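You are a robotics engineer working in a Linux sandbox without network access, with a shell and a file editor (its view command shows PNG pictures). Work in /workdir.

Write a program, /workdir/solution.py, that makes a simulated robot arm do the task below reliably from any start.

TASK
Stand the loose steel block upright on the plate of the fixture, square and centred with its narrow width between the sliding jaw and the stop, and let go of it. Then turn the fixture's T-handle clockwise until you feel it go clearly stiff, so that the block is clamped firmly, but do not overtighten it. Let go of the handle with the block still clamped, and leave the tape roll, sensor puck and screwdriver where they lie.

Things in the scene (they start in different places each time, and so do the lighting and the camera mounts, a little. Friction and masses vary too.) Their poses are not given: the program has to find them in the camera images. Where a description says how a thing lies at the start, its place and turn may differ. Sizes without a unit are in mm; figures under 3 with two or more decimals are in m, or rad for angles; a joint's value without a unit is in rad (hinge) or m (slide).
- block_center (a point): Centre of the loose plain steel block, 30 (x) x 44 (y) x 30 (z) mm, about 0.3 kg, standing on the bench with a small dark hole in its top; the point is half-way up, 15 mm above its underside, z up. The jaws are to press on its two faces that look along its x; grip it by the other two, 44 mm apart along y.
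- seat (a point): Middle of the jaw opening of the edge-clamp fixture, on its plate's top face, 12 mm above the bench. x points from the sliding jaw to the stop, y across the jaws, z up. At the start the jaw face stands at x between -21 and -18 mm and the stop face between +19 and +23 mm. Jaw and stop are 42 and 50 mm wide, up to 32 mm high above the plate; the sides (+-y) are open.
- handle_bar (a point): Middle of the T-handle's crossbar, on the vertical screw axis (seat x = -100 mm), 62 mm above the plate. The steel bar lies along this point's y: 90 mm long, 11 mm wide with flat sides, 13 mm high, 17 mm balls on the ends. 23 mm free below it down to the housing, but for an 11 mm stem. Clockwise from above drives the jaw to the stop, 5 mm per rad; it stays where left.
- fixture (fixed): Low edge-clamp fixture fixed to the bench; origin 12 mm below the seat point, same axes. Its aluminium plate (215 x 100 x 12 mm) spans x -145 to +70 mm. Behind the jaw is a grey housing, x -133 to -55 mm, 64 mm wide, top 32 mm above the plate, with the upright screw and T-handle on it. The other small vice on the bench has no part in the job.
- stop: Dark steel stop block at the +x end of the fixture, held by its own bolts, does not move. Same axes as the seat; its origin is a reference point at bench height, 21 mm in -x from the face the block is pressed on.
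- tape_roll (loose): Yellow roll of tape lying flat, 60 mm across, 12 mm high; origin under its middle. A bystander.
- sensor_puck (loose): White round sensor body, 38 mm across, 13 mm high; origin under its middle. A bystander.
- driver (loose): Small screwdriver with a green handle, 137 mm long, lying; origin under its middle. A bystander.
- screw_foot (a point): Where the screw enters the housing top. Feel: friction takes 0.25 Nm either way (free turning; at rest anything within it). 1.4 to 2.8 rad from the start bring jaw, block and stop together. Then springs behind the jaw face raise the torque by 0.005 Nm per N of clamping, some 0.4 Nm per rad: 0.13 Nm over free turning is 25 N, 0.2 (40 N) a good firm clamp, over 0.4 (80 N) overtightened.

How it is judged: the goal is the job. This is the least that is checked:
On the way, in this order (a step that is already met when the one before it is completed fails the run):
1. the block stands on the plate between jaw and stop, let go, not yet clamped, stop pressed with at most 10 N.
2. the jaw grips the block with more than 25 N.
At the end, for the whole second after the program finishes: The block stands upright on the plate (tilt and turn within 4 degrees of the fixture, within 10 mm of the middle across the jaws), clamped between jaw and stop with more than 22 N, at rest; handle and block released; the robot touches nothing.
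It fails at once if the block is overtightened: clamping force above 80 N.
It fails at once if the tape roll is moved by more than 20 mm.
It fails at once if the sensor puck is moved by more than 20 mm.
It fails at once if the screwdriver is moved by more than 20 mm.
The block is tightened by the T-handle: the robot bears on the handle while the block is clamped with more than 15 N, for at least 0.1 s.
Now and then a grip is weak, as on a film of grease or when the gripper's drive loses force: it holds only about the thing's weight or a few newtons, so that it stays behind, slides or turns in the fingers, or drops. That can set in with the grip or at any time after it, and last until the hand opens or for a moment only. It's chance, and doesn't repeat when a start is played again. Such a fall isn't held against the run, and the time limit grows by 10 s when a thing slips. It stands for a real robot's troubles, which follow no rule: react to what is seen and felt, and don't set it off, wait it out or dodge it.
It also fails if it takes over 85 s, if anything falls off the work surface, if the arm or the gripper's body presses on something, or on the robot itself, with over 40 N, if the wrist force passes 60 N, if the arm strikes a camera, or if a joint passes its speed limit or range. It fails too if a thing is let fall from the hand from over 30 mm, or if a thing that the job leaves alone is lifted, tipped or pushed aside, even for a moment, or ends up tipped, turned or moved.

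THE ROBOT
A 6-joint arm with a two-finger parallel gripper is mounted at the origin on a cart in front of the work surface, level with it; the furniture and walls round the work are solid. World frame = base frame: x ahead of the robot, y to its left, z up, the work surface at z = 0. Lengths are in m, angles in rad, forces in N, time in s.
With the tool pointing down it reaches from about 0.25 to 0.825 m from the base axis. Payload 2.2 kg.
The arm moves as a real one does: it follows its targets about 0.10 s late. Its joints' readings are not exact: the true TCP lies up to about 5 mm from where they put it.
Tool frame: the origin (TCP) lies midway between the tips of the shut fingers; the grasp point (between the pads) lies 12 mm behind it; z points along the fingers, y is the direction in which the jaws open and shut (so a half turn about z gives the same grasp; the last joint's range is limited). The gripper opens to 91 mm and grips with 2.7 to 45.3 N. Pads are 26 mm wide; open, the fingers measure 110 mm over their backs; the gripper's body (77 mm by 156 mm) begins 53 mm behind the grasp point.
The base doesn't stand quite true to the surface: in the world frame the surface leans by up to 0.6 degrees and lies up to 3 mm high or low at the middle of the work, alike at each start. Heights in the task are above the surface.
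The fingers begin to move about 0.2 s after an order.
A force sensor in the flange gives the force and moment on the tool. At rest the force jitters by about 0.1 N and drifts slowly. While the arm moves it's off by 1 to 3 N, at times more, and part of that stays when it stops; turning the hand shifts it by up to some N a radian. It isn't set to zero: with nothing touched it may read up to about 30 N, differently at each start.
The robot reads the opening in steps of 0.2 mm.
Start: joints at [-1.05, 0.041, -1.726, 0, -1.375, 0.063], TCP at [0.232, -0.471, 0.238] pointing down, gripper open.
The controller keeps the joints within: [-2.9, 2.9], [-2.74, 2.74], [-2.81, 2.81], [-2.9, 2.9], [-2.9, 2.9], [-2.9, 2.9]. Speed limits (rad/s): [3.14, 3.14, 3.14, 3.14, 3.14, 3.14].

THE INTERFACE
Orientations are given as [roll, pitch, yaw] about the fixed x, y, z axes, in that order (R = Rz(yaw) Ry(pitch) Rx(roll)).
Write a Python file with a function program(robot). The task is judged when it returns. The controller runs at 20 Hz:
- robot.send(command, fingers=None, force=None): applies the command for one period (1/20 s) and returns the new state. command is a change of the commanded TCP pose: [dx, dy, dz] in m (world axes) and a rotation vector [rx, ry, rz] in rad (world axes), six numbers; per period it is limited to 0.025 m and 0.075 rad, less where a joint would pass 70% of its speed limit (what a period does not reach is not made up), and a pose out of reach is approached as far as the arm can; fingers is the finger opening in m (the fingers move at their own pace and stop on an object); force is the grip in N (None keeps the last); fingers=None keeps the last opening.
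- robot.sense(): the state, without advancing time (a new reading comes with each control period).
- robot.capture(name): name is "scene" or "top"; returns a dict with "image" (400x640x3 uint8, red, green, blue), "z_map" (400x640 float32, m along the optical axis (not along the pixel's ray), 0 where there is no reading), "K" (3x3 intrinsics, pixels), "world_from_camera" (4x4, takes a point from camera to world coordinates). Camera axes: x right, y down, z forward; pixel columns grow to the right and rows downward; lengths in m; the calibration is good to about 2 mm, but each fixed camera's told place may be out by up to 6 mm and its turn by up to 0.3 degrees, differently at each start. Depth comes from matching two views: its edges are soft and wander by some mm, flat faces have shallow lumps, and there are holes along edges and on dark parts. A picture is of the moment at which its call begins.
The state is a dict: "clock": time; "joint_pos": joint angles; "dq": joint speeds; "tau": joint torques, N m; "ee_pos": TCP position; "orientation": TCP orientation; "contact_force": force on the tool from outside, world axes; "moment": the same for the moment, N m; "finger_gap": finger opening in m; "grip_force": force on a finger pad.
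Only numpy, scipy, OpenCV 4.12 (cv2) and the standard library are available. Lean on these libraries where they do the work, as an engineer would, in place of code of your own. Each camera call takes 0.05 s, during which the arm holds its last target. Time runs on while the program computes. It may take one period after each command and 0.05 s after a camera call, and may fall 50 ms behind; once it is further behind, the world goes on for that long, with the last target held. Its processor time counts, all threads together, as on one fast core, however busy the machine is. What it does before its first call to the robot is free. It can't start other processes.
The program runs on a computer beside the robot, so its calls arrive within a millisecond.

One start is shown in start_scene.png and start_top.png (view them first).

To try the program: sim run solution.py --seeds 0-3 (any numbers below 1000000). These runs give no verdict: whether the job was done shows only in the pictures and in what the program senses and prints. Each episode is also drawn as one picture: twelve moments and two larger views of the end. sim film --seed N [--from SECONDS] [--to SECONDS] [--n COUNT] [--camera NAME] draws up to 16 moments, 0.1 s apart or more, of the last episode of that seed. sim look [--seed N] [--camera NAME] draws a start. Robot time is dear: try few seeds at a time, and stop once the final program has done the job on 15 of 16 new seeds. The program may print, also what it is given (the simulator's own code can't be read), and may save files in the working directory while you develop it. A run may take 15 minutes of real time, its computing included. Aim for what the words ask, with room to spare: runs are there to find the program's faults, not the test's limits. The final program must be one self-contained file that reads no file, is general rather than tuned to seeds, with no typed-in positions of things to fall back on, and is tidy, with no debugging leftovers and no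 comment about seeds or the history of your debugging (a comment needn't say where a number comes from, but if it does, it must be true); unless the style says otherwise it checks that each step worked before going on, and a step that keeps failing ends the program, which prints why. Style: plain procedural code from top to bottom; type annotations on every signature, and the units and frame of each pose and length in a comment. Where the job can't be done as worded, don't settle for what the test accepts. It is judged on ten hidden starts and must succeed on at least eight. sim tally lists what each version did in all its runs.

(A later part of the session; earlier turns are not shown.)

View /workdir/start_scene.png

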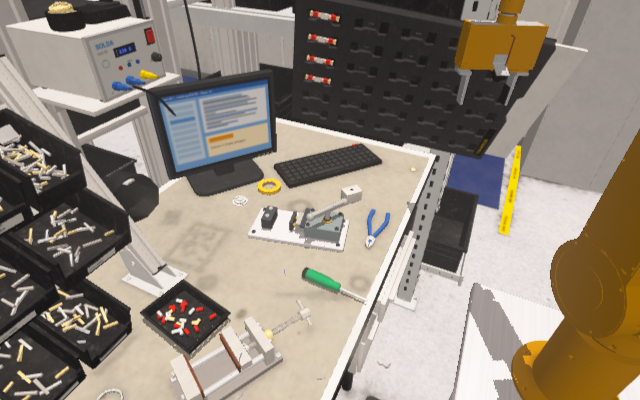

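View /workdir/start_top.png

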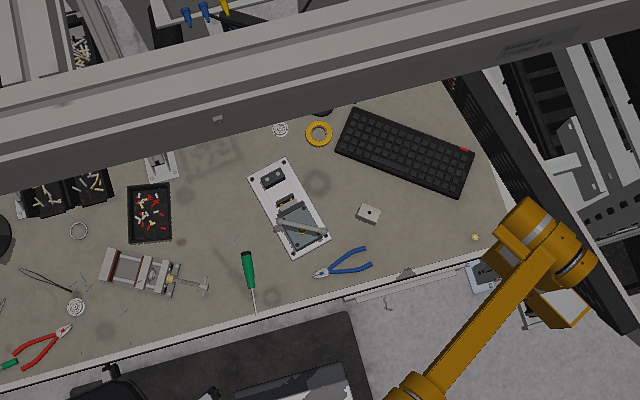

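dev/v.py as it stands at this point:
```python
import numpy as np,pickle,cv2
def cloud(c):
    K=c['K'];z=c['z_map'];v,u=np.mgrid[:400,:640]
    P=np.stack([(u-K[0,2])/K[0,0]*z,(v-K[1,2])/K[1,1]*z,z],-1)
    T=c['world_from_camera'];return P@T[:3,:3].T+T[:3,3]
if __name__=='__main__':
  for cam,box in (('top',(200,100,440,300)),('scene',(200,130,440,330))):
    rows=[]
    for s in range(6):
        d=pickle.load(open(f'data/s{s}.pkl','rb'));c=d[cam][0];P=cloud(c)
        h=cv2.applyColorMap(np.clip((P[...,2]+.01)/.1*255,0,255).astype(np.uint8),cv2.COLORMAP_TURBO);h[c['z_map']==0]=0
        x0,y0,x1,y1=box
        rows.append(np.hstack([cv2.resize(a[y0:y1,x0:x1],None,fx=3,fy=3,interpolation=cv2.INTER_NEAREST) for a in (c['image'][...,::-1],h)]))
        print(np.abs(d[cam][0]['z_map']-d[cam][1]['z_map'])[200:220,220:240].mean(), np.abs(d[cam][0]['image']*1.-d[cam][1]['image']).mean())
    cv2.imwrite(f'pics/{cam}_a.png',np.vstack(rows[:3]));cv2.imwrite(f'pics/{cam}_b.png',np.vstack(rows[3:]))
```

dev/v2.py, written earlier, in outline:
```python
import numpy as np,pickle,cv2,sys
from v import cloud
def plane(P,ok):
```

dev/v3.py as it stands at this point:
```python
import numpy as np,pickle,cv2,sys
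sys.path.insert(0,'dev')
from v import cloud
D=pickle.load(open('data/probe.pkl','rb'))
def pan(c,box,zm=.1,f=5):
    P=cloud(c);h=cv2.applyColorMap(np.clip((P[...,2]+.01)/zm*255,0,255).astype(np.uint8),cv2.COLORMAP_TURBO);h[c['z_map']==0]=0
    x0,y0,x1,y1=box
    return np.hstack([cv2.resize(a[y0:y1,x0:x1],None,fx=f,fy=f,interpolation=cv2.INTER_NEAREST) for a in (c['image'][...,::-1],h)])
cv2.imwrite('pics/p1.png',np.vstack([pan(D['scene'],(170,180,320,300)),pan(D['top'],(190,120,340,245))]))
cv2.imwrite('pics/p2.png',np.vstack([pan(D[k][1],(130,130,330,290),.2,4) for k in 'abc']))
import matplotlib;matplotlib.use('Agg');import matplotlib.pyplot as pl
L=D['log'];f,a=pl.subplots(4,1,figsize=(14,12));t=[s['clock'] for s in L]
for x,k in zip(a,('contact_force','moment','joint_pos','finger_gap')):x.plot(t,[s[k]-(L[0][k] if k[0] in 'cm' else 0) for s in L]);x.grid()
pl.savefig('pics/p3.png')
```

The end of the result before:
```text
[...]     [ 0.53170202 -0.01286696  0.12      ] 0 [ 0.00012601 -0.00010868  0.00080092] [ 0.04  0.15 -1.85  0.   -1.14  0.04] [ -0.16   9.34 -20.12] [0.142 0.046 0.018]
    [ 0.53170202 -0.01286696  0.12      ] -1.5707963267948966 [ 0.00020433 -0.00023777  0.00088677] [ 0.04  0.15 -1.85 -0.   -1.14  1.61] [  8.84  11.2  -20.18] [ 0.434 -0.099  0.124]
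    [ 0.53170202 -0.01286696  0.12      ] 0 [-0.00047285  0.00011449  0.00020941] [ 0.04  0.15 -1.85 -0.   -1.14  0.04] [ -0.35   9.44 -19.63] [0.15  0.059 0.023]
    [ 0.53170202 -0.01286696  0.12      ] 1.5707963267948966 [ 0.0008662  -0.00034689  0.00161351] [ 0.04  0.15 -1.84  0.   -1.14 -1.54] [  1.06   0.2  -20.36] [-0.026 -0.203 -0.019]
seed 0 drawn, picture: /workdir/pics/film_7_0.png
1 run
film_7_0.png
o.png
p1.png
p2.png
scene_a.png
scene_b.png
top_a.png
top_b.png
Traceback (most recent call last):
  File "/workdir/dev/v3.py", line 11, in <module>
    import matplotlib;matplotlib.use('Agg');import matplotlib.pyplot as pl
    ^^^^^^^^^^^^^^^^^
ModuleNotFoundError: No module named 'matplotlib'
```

```bash
cd /workdir; cat > dev/plot.py <<'E'
import numpy as np,cv2
def plot(fn,t,series,W=1500,H=260):
    out=[];t=np.array(t)
    for name,Y in series:
        Y=np.array(Y,float).reshape(len(t),-1);im=np.full((H,W,3),255,np.uint8);lo,hi=np.nanmin(Y),np.nanmax(Y)+1e-9
        X=60+(t-t[0])/(t[-1]-t[0])*(W-70);fy=lambda y:H-20-(y-lo)/(hi-lo)*(H-40)
        for y in np.linspace(lo,hi,6):cv2.line(im,(60,int(fy(y))),(W,int(fy(y))),(220,)*3);cv2.putText(im,'%.3f'%y,(0,int(fy(y))),0,.4,(0,0,0))
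        for x in range(int(t[0])+1,int(t[-1])+1):
            u=int(60+(x-t[0])/(t[-1]-t[0])*(W-70));cv2.line(im,(u,0),(u,H),(230,)*3);cv2.putText(im,str(x),(u,H-3),0,.35,(0,0,0))
        for k in range(Y.shape[1]):cv2.polylines(im,[np.c_[X,fy(Y[:,k])].astype(np.int32)],False,[(0,0,255),(0,160,0),(255,0,0),(0,0,0),(200,0,200),(0,180,180)][k],1,cv2.LINE_AA)
        cv2.putText(im,name,(70,15),0,.5,(0,0,0));out.append(im)
    cv2.imwrite(fn,np.vstack(out))
E
cat > dev/v4.py <<'E'
import pickle,sys,numpy as np
sys.path.insert(0,'dev');from plot import plot
L=pickle.load(open('data/probe.pkl','rb'))['log'];g=lambda k:np.array([s[k] for s in L])
plot('pics/p3.png',g('clock'),[('F',g('contact_force')-g('contact_force')[0]),('M',g('moment')-g('moment')[0]),('Mz',g('moment')[:,2]),('q',g('joint_pos')),('tau6',g('tau')[:,5]),('gap',g('finger_gap'))])
E
python3 dev/v4.py
```

View /workdir/pics/p1.png

View /workdir/pics/p2.png

View /workdir/pics/p3.png

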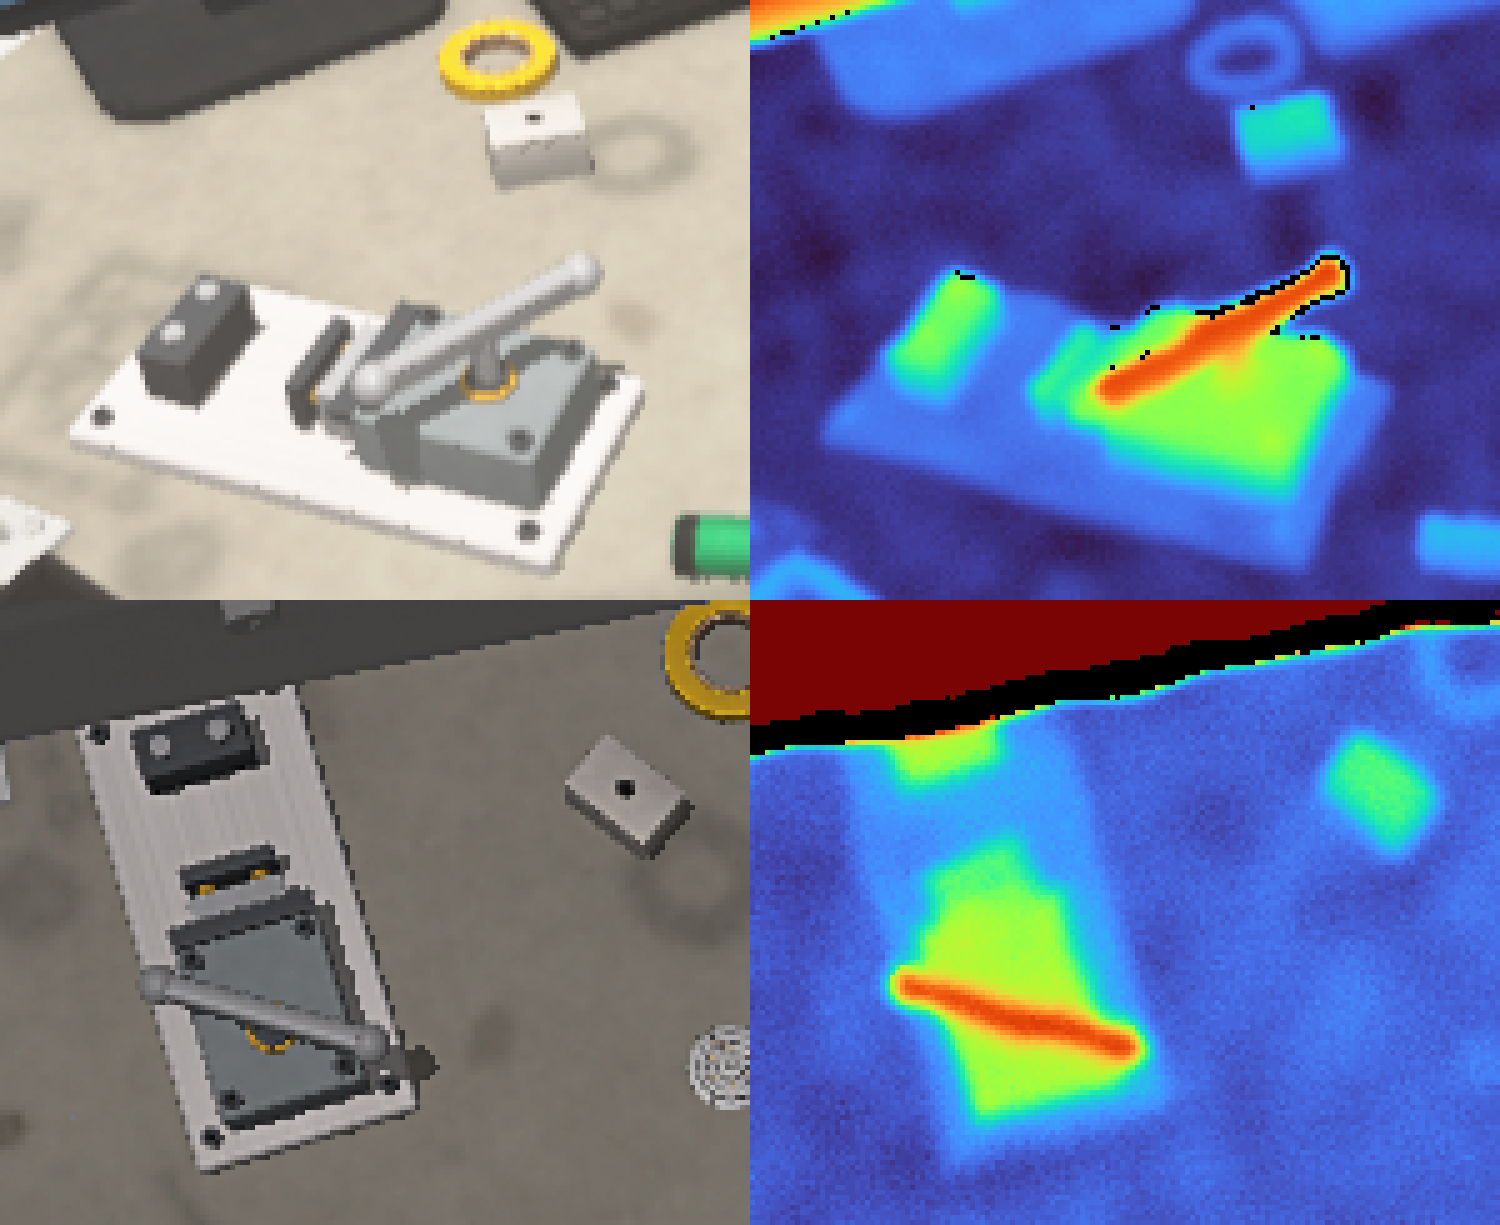

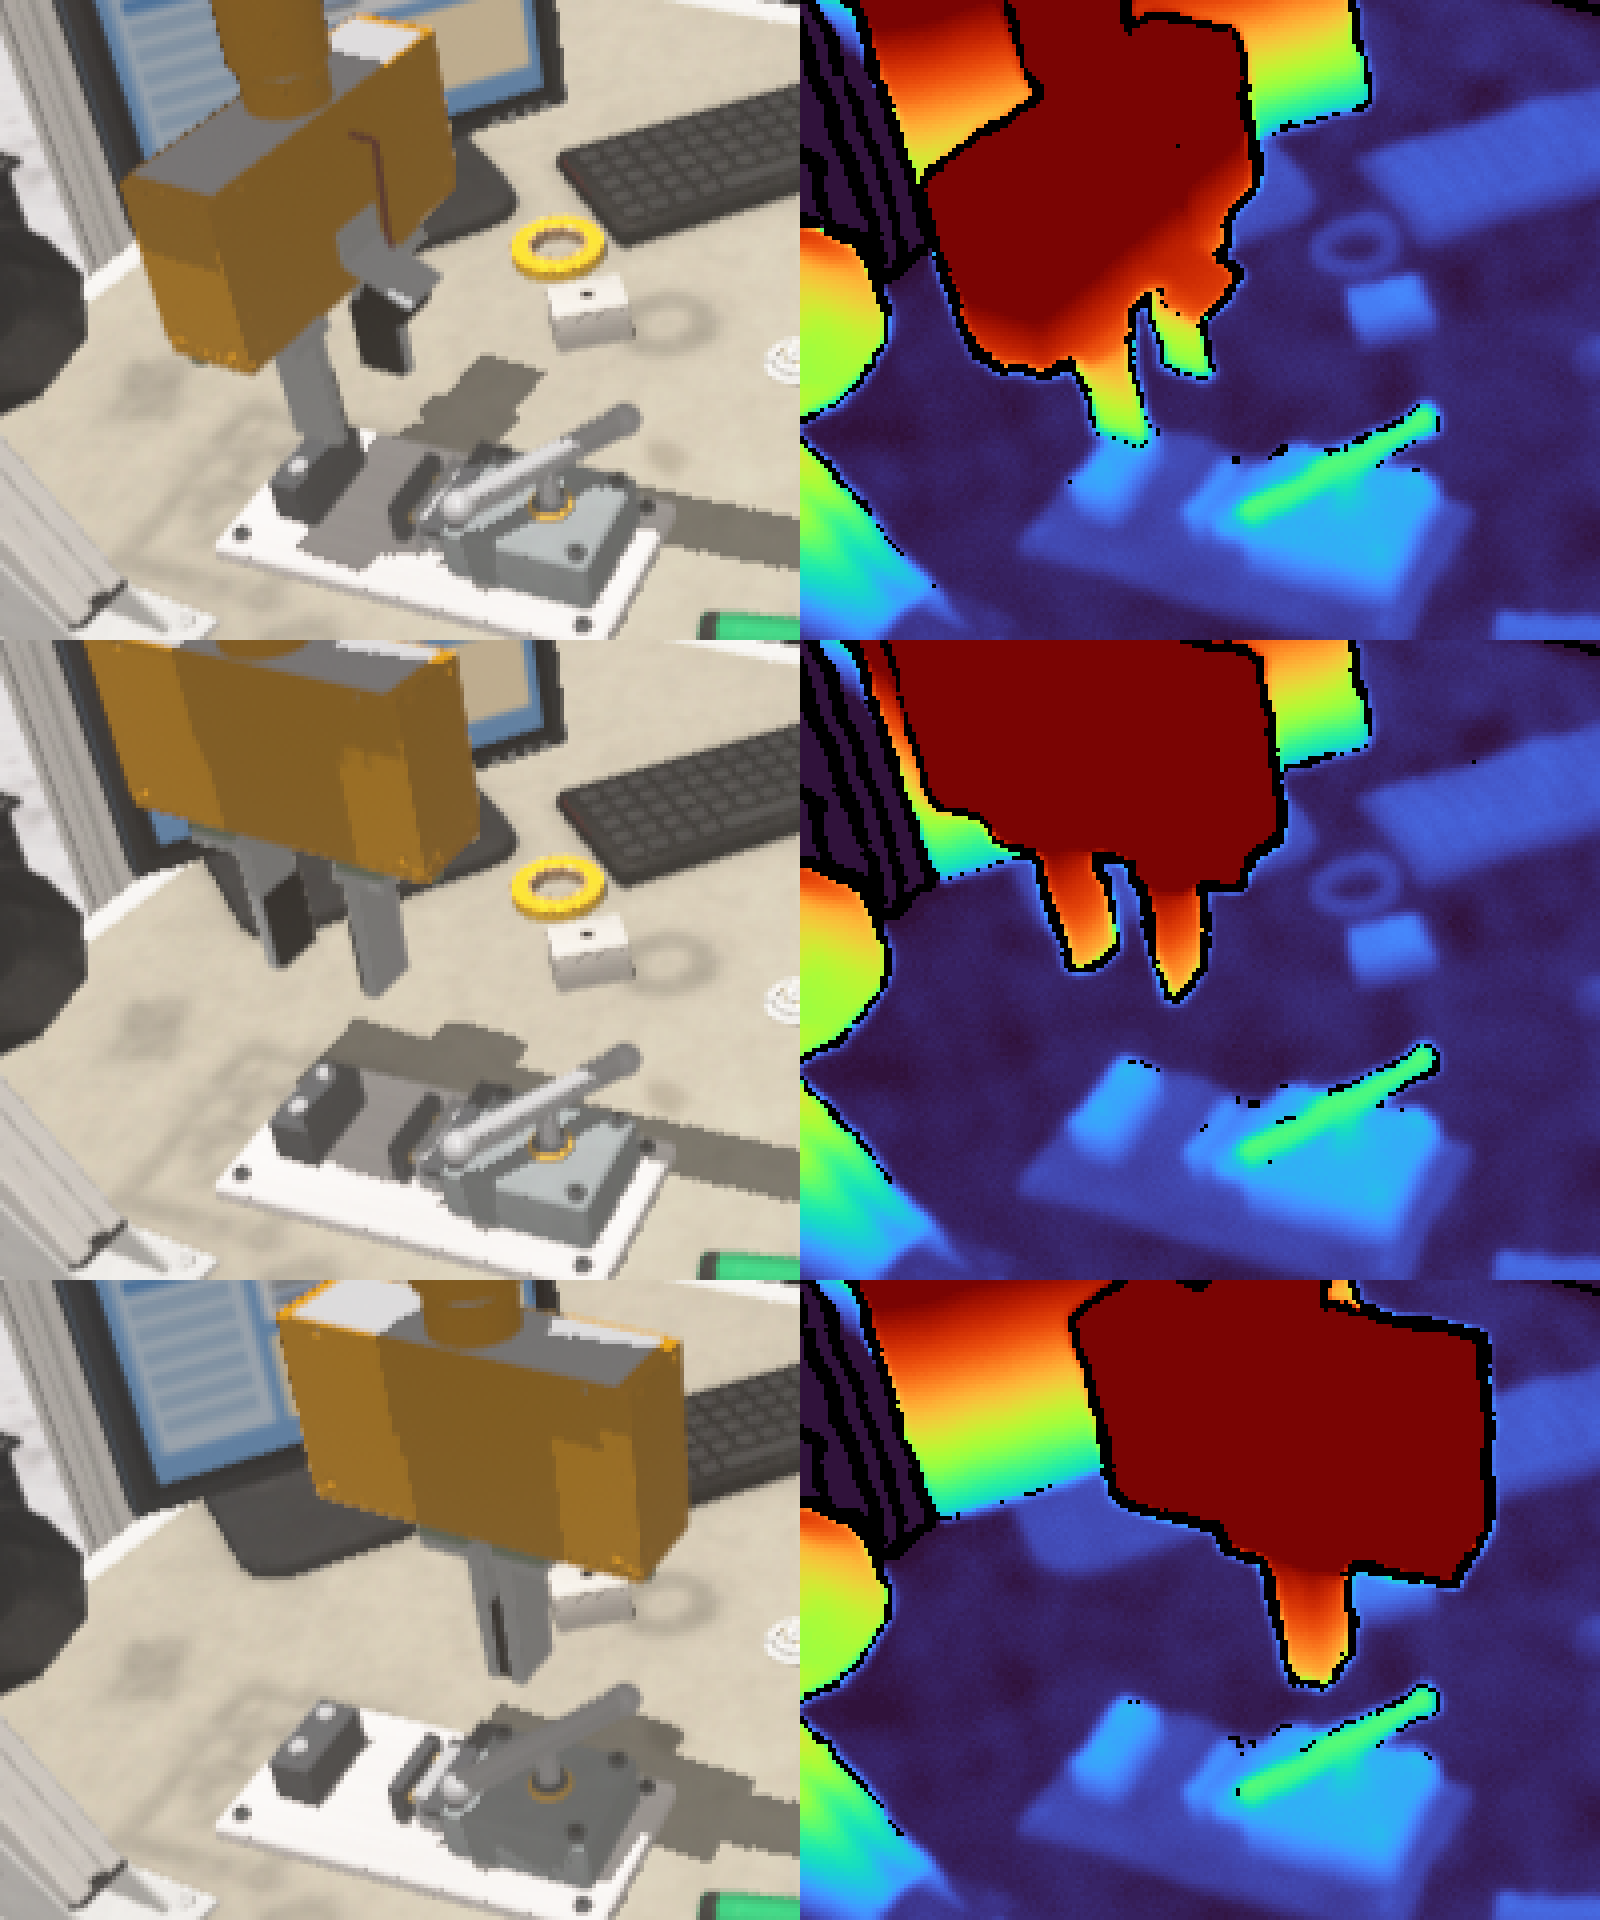

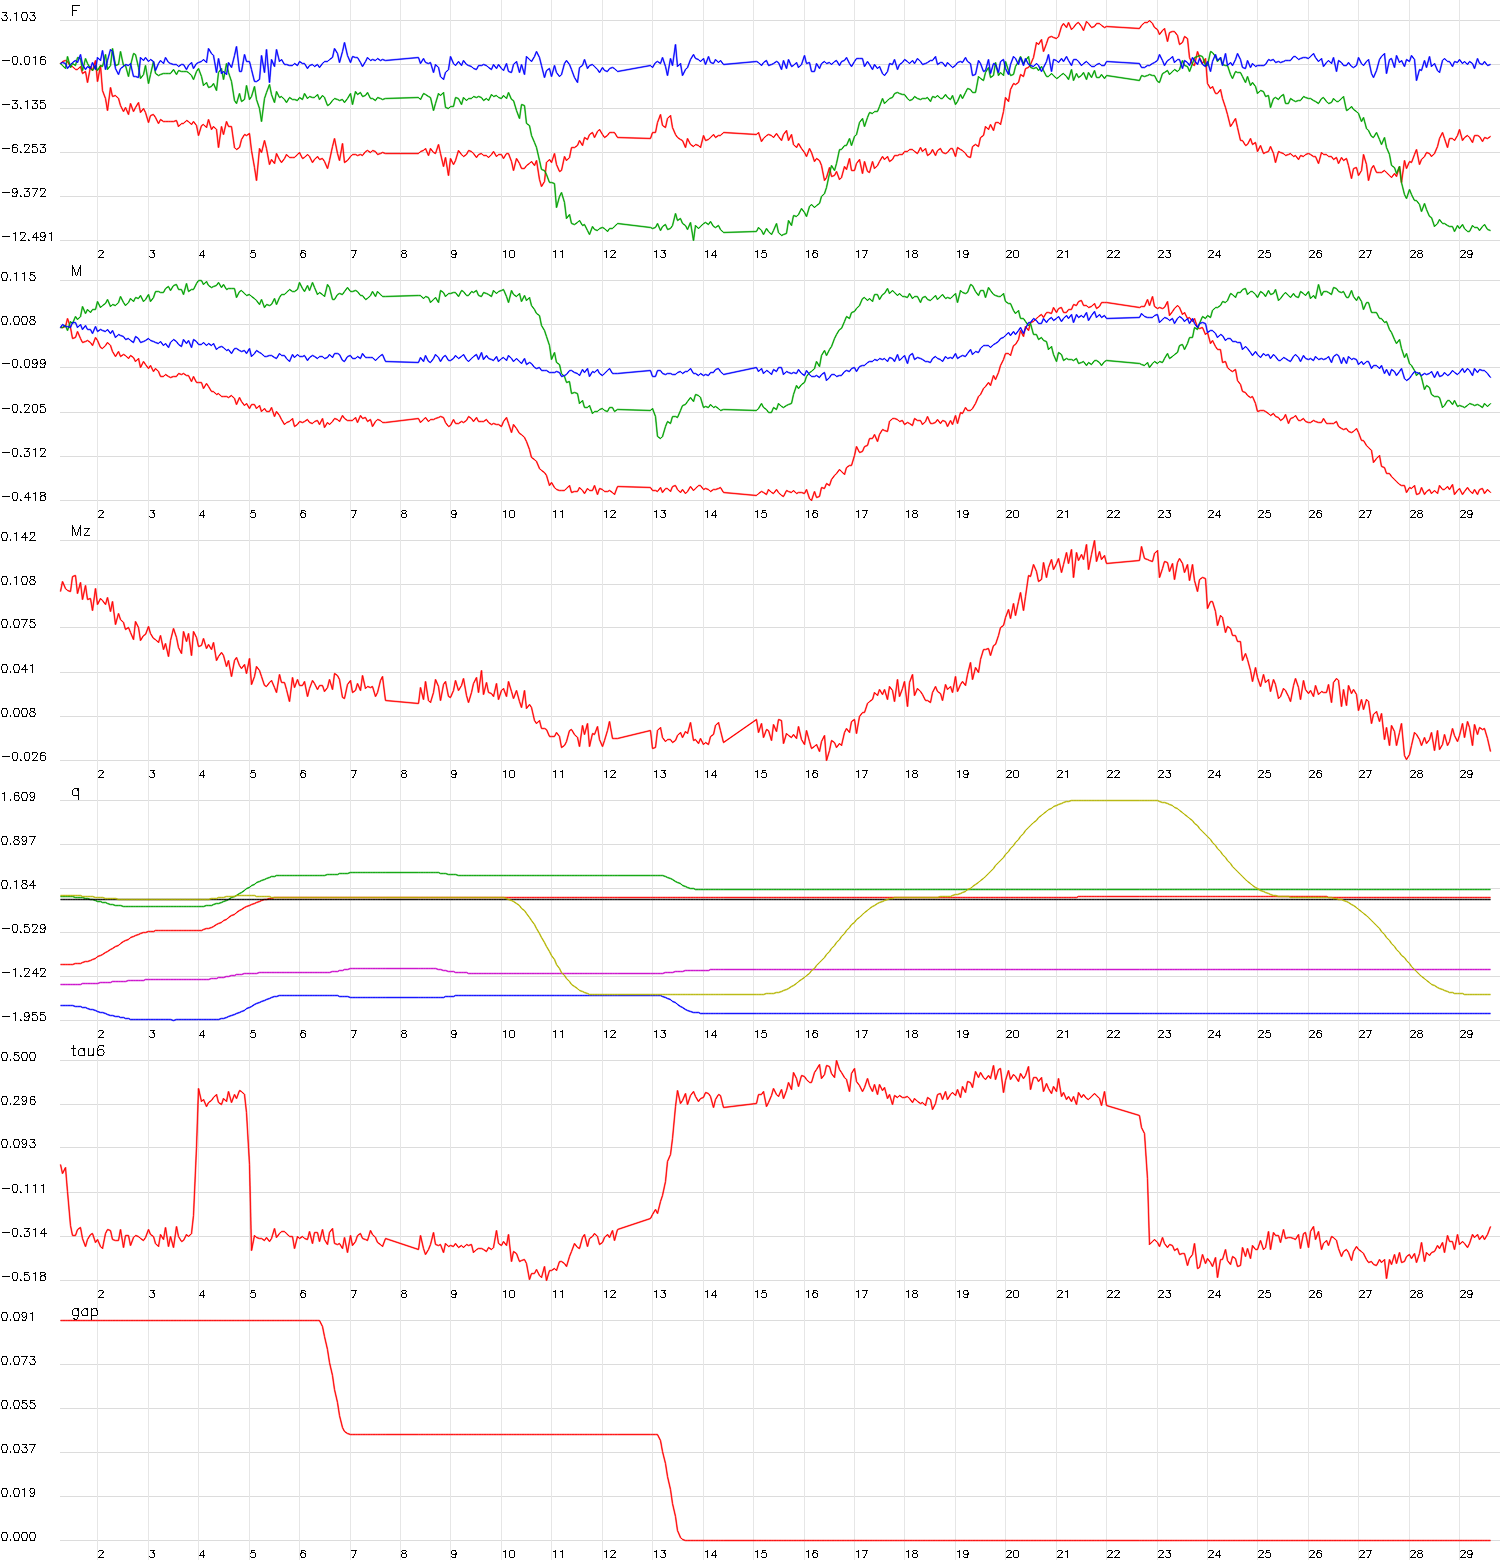

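```bash
cd /workdir; cat > dev/v5.py <<'E'
import numpy as np,pickle,cv2,sys
sys.path.insert(0,'dev')
from v import cloud
from scipy.spatial.transform import Rotation as Rot
D=pickle.load(open('data/probe.pkl','rb'))
rows=[]
for k in 'abcd':
    s,c,t=D[k];R=Rot.from_euler('xyz',s['orientation'])
    z=c['z_map'];ok=cv2.erode((z>0).astype(np.uint8),np.ones((3,3)))>0
    Q=R.inv().apply(cloud(c)[ok]-s['ee_pos'])*1000;C=c['image'][ok][:,::-1]
    m=(abs(Q[:,0])<90)&(abs(Q[:,1])<90)&(Q[:,2]<10)&(Q[:,2]>-200);Q=Q[m];C=C[m];r=[]
    for a,b,ob in((0,1,0),(0,2,100),(1,2,100)):
        im=np.full((460,460,3),255,np.uint8)
        for g in range(-200,101,20):
            cv2.line(im,(230+2*g,0),(230+2*g,460),(200,)*3 if g else (0,0,255));cv2.line(im,(0,230+2*(g+ob)),(460,230+2*(g+ob)),(200,)*3 if g else (0,0,255))
        for q,cc in zip(Q,C):cv2.circle(im,(int(230+2*q[a]),int(230+2*(q[b]+ob))),1,[int(x) for x in cc],-1)
        r.append(im)
    rows.append(np.hstack(r))
cv2.imwrite('pics/p1.png',np.vstack(rows))
E
python3 dev/v5.py
```

View /workdir/pics/p1.png

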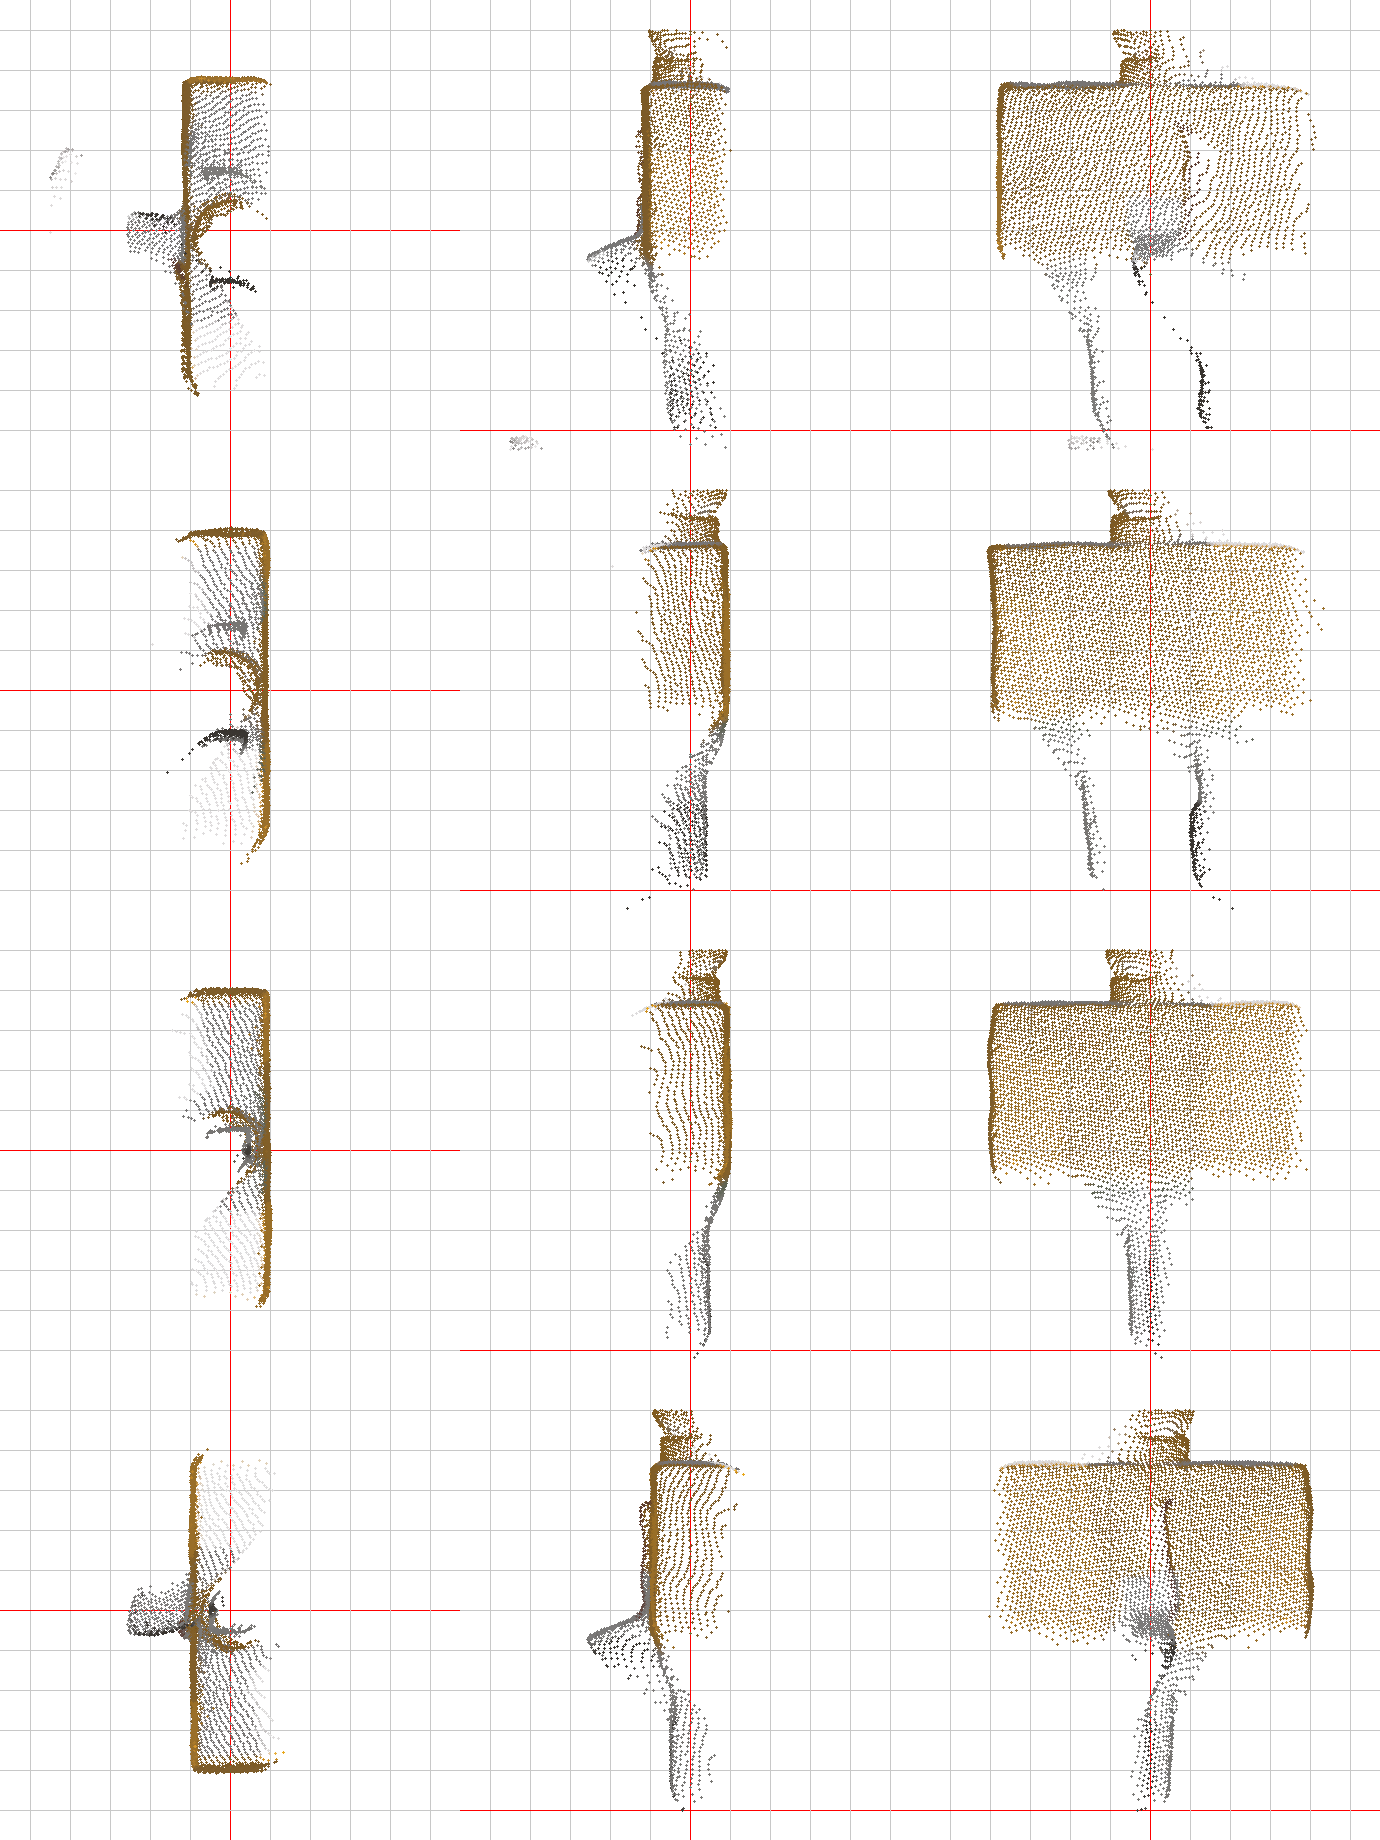

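```bash
cd /workdir; cat > dev/v6.py <<'E'
import numpy as np,pickle,cv2,sys,time
sys.path.insert(0,'dev')
from v import cloud
from v2 import plane
from scipy.spatial.transform import Rotation as Rot
from scipy.optimize import least_squares
D=pickle.load(open('data/probe.pkl','rb'))
for k in 'abcd':
    s,c,t=D[k];R=Rot.from_euler('xyz',s['orientation'])
    Q=R.inv().apply(cloud(c)[c['z_map']>0]-s['ee_pos'])*1000
    cam=R.inv().apply(c['world_from_camera'][:3,3]-s['ee_pos'])
    sx,sy=np.sign(cam[:2]);x,y,z=Q.T
    fx=np.median(x[(abs(x-sx*20)<8)&(abs(y)<68)&(abs(y)>25)&(z>-165)&(z<-100)])
    fy=np.median(y[(abs(y-sy*78)<8)&(abs(x)<12)&(z>-165)&(z<-100)])
    fz=np.median(z[(abs(z+173)<8)&(abs(x)<12)&(abs(y)<68)&(abs(y)>25)])
    print(k,s['orientation'].round(3),cam.round(2),fx,fy,fz, R.apply([fx-sx*20,fy-sy*78,fz+173]))
def avg(cs):
    Z=np.stack([c['z_map'] for c in cs]);k=(Z>0).sum(0);c=dict(cs[0]);c['z_map']=np.where(k>=2,Z.sum(0)/np.maximum(k,1),0);return c
def boxd(o,d,lo,hi):
    a=(lo-o)/d;b=(hi-o)/d;n=np.minimum(a,b).max(-1);f=np.maximum(a,b).min(-1);return np.where(n<f,n,9)
def fit(c,x0):
    P=cloud(c);pl=plane(P,c['z_map']>0);K=c['K'];T=c['world_from_camera']
    n=np.array([-pl[0],-pl[1],1]);Rl=Rot.align_vectors([[0,0,1]],[n])[0];ctr=np.array([.5,-.1,0])
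    o=Rl.apply(T[:3,3]-ctr-[0,0,pl[2]])+ctr;Rc=Rl.as_matrix()@T[:3,:3]
    def proj(X):q=(X-o)@Rc;return q[...,:2]/q[...,2:]*K[0,0]+K[:2,2]
    Rz=lambda a:Rot.from_euler('z',a).as_matrix()
    cs=proj(np.array([[x,y,z] for x in(-.165,.085) for y in(-.065,.065) for z in(0,.085)])@Rz(x0[3]).T+x0[:3])
    u0,v0=cs.min(0).astype(int);u1,v1=cs.max(0).astype(int);v,u=np.mgrid[v0*2:v1*2,u0*2:u1*2]/2-.25
    d=np.stack([(u-K[0,2])/K[0,0],(v-K[1,2])/K[1,1],np.ones(u.shape)],-1)@Rc.T;obs=c['z_map'][v0:v1,u0:u1]
    def render(p):
        sx,sw,sh,jx,jh,jw,hh,sig,fat=p[5:]
        R=Rz(p[3]);ol=(o-p[:3])@R;dl=d@R;z=-o[2]/d[...,2]
        for lo,hi in (((-145,-50,0),(70,50,12)),((-133,-32,0),(-55,32,hh)),((sx,-25,0),(sx+sw,25,sh)),((-55,-jw,0),(jx,jw,jh)),((-105,-5,0),(-95,5,70))):
            z=np.minimum(z,boxd(ol,dl,(np.array(lo)-[fat,fat,0])/1e3,(np.array(hi)+[fat,fat,0])/1e3))
        B=Rz(p[4]);ol=(o-p[:3]-R@[-.1,0,0])@B;dl=d@B
        z=np.minimum(z,boxd(ol,dl,np.array([-.0055,-.045,.0675]),np.array([.0055,.045,.0805])))
        for s in (-1,1):z=np.minimum(z,boxd(ol,dl,np.array([-.007,s*.045-.007,.067]),np.array([.007,s*.045+.007,.081])))
        return cv2.GaussianBlur(cv2.resize(z,None,fx=.5,fy=.5,interpolation=cv2.INTER_AREA),(0,0),sig)
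    ok=(obs>0)&(obs>.5*np.median(obs))
    f=lambda p:(render(p)-obs)[ok]
    st=np.array([.001,.001,.001,.01,.02,1,1,1,1,1,1,1,.1,.5]);p=np.r_[x0,21,24,44,-20,36,21,44,1.2,0]
    for n in (5,14):
        full=lambda q:np.r_[q,p[n:]]
        jac=lambda q:np.stack([(f(full(q+e))-f(full(q-e)))/2/e.sum() for e in np.diag(st[:n])],1)
        r=least_squares(lambda q:f(full(q)),p[:n],jac,loss='cauchy',f_scale=.004,x_scale=st[:n],max_nfev=14);p=full(r.x);print((p*np.r_[1e3,1e3,1e3,57.3,57.3,np.ones(9)]).round(1),round(r.cost*1e3,2))
    im=cv2.resize(c['image'][v0:v1,u0:u1,::-1],None,fx=5,fy=5,interpolation=cv2.INTER_CUBIC)
    for lo,hi in (((-145,-50,0),(70,50,12)),((-133,-32,0),(-55,32,44)),((p[5],-25,0),(p[5]+p[6],25,p[7])),((-55,-21,0),(p[8],21,p[9]))):
        X=np.array([[lo[0],lo[1],hi[2]],[lo[0],hi[1],hi[2]],[hi[0],hi[1],hi[2]],[hi[0],lo[1],hi[2]]])/1e3@Rz(p[3]).T+p[:3]
        cv2.polylines(im,[((proj(X)-[u0,v0]+.5)*5).astype(np.int32)],True,(0,0,255))
    e=cv2.resize(cv2.applyColorMap(np.clip(128+np.where(ok,render(p)-obs,0)*8000,0,255).astype(np.uint8),cv2.COLORMAP_JET),None,fx=5,fy=5,interpolation=0)
    out=np.zeros((620,1600,3),np.uint8);a=np.hstack([im,e])[:620,:1600];out[:a.shape[0],:a.shape[1]]=a
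    return out
def coarse(c):
    P=cloud(c);m=(P[...,2]>.062)&(P[...,2]<.09)&(abs(P[...,0]-.52)<.14)&(abs(P[...,1]+.06)<.12)&(c['z_map']>0)
    Q=P[m][:,:2];c0=Q.mean(0);v=np.linalg.svd(Q-c0,full_matrices=False)[2][1];return c0,np.arctan2(v[1],v[0])
rows=[]
for s,yaw in ((0,.03),(1,.3),(4,-.1),(3,0),(5,.25),(2,.2)):
    d=pickle.load(open(f'data/s{s}.pkl','rb'));cs=[D['scene'],D['top']] if s==0 else [avg(d['scene']),avg(d['top'])]
    c0,b=coarse(cs[1]);print('seed',s)
    for c in cs: rows.append(fit(c,np.r_[c0+.1*np.array([np.cos(yaw),np.sin(yaw)]),0,yaw,b]))
cv2.imwrite('pics/p1.png',np.vstack([rows[0],rows[1],rows[2],rows[4]]))
E
time python3 dev/v6.py
```

View /workdir/pics/p1.png

```text
a [-3.141e+00 -2.000e-03 -0.000e+00] [-0.41 -0.42 -0.49] -22.09845124944418 -75.29410370622935 -172.20946660790048 [-2.09758964 -2.70535433 -0.79466415]
b [ 3.140e+00 -1.000e-03  1.572e+00] [ 0.42 -0.41 -0.45] 17.94659768874014 -77.99481781105104 -172.77038402362246 [ 0.00863824 -2.05306438 -0.23251547]
c [-3.141e+00 -2.000e-03  1.571e+00] [ 0.42 -0.31 -0.45] 18.58886564589394 -79.80448591548443 -173.40368644272587 [-1.80398617 -1.41214581  0.40238097]
d [-3.140e+00 -1.000e-03 -1.571e+00] [-0.41  0.31 -0.45] -18.350087264807712 79.87255604491813 -173.37313938810553 [-1.87306993 -1.6494753   0.37249358]
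seed 0
[629.4 -11.6  -2.8   5.3 154.8  21.   24.   44.  -20.   36.   21.   44.
   1.2   0. ] 57.6
[ 6.296e+02 -1.190e+01 -3.000e+00  5.200e+00  1.543e+02  2.330e+01
  2.030e+01  4.260e+01 -1.630e+01  3.420e+01  2.020e+01  4.550e+01
  1.200e+00  4.000e-01] 53.66
[635.7  -8.8  -3.    5.  152.1  21.   24.   44.  -20.   36.   21.   44.
   1.2   0. ] 27.59
[ 634.7   -9.3   -2.4    5.   152.1   21.2 1348.6   44.3  -17.9   38.1
   24.7   43.2    2.2   -1.4] 20.55
seed 1
[554.2  15.3  -2.9  18.8  -3.9  21.   24.   44.  -20.   36.   21.   44.
   1.2   0. ] 43.96
[553.6  16.   -2.5  19.   -3.9  20.6  25.3  38.8 -19.1  39.   20.4  44.5
   1.1  -0.9] 40.75
[548.6  21.8  -2.9  17.9  -2.8  21.   24.   44.  -20.   36.   21.   44.
   1.2   0. ] 77.77
[ 5.486e+02  2.170e+01 -2.500e+00  1.790e+01 -3.200e+00  2.090e+01
  1.950e+01  4.380e+01 -1.900e+01  3.500e+01  2.100e+01  4.340e+01
  2.100e+00  2.000e-01] 70.68
seed 4
[578.7 -27.1  -2.6  -3.2 -35.6  21.   24.   44.  -20.   36.   21.   44.
   1.2   0. ] 62.86
[ 5.788e+02 -2.680e+01 -2.700e+00 -3.000e+00 -3.550e+01  2.100e+01
  2.130e+01  3.930e+01 -1.980e+01  3.940e+01  1.920e+01  4.380e+01
  1.200e+00  3.000e-01] 56.77
[576.3 -29.8  -4.4  -4.9 -56.5  21.   24.   44.  -20.   36.   21.   44.
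   1.2   0. ] 47.07
[ 5.769e+02 -2.950e+01 -5.000e+00 -4.900e+00 -3.460e+01  2.050e+01
  2.150e+01  3.920e+01 -2.250e+01  3.810e+01  2.340e+01  4.610e+01
  2.200e+00  3.000e-01] 26.43
seed 3
[648.6 -78.7  -2.4   4.  -10.9  21.   24.   44.  -20.   36.   21.   44.
   1.2   0. ] 74.99
[ 6.487e+02 -7.800e+01 -2.600e+00  4.300e+00 -1.100e+01  1.960e+01
  2.380e+01  3.990e+01 -2.160e+01  3.830e+01  2.070e+01  4.560e+01
  1.200e+00 -2.000e-01] 70.47
[646.1 -84.   -1.4   4.3  -8.9  21.   24.   44.  -20.   36.   21.   44.
   1.2   0. ] 30.68
[ 6.457e+02 -8.450e+01 -1.100e+00  3.900e+00 -8.800e+00 -2.913e+02
  9.900e+00  6.481e+02 -2.210e+01  3.880e+01  2.380e+01  4.270e+01
  2.100e+00 -5.000e-01] 25.93
seed 5
[616.1   1.9  -2.7  16.3 170.9  21.   24.   44.  -20.   36.   21.   44.
   1.2   0. ] 52.9
[615.7   2.5  -2.5  16.4 170.8  20.5  26.7  38.  -19.8  38.9  21.1  44.7
   1.2  -0.7] 48.53
[613.   -2.4  -2.8  15.1 169.9  21.   24.   44.  -20.   36.   21.   44.
   1.2   0. ] 54.48
[ 6.128e+02 -2.500e+00 -3.100e+00  1.510e+01  1.703e+02  2.420e+01
  2.200e+01  3.940e+01 -1.960e+01  3.980e+01  2.000e+01  4.660e+01
  2.100e+00  2.000e-01] 45.59
seed 2
[694.  -19.7  -2.8  12.3  -7.5  21.   24.   44.  -20.   36.   21.   44.
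   1.2   0. ] 90.22
[693.9 -18.7  -2.5  12.5  -8.   17.8  24.6  41.3 -18.5  37.9  21.8  45.
   1.2  -1.2] 84.19
[701.1 -22.1  -2.4  12.5  -1.5  21.   24.   44.  -20.   36.   21.   44.
   1.2   0. ] 31.18
[ 7.012e+02 -2.200e+01 -4.000e+00  1.250e+01 -1.900e+00 -1.600e+01
  1.620e+01  9.450e+01 -2.590e+01  3.820e+01  2.490e+01  4.510e+01
  2.000e+00  7.000e-01] 28.33

real	3m7.394s
user	4m4.102s
sys	0m0.281s
```

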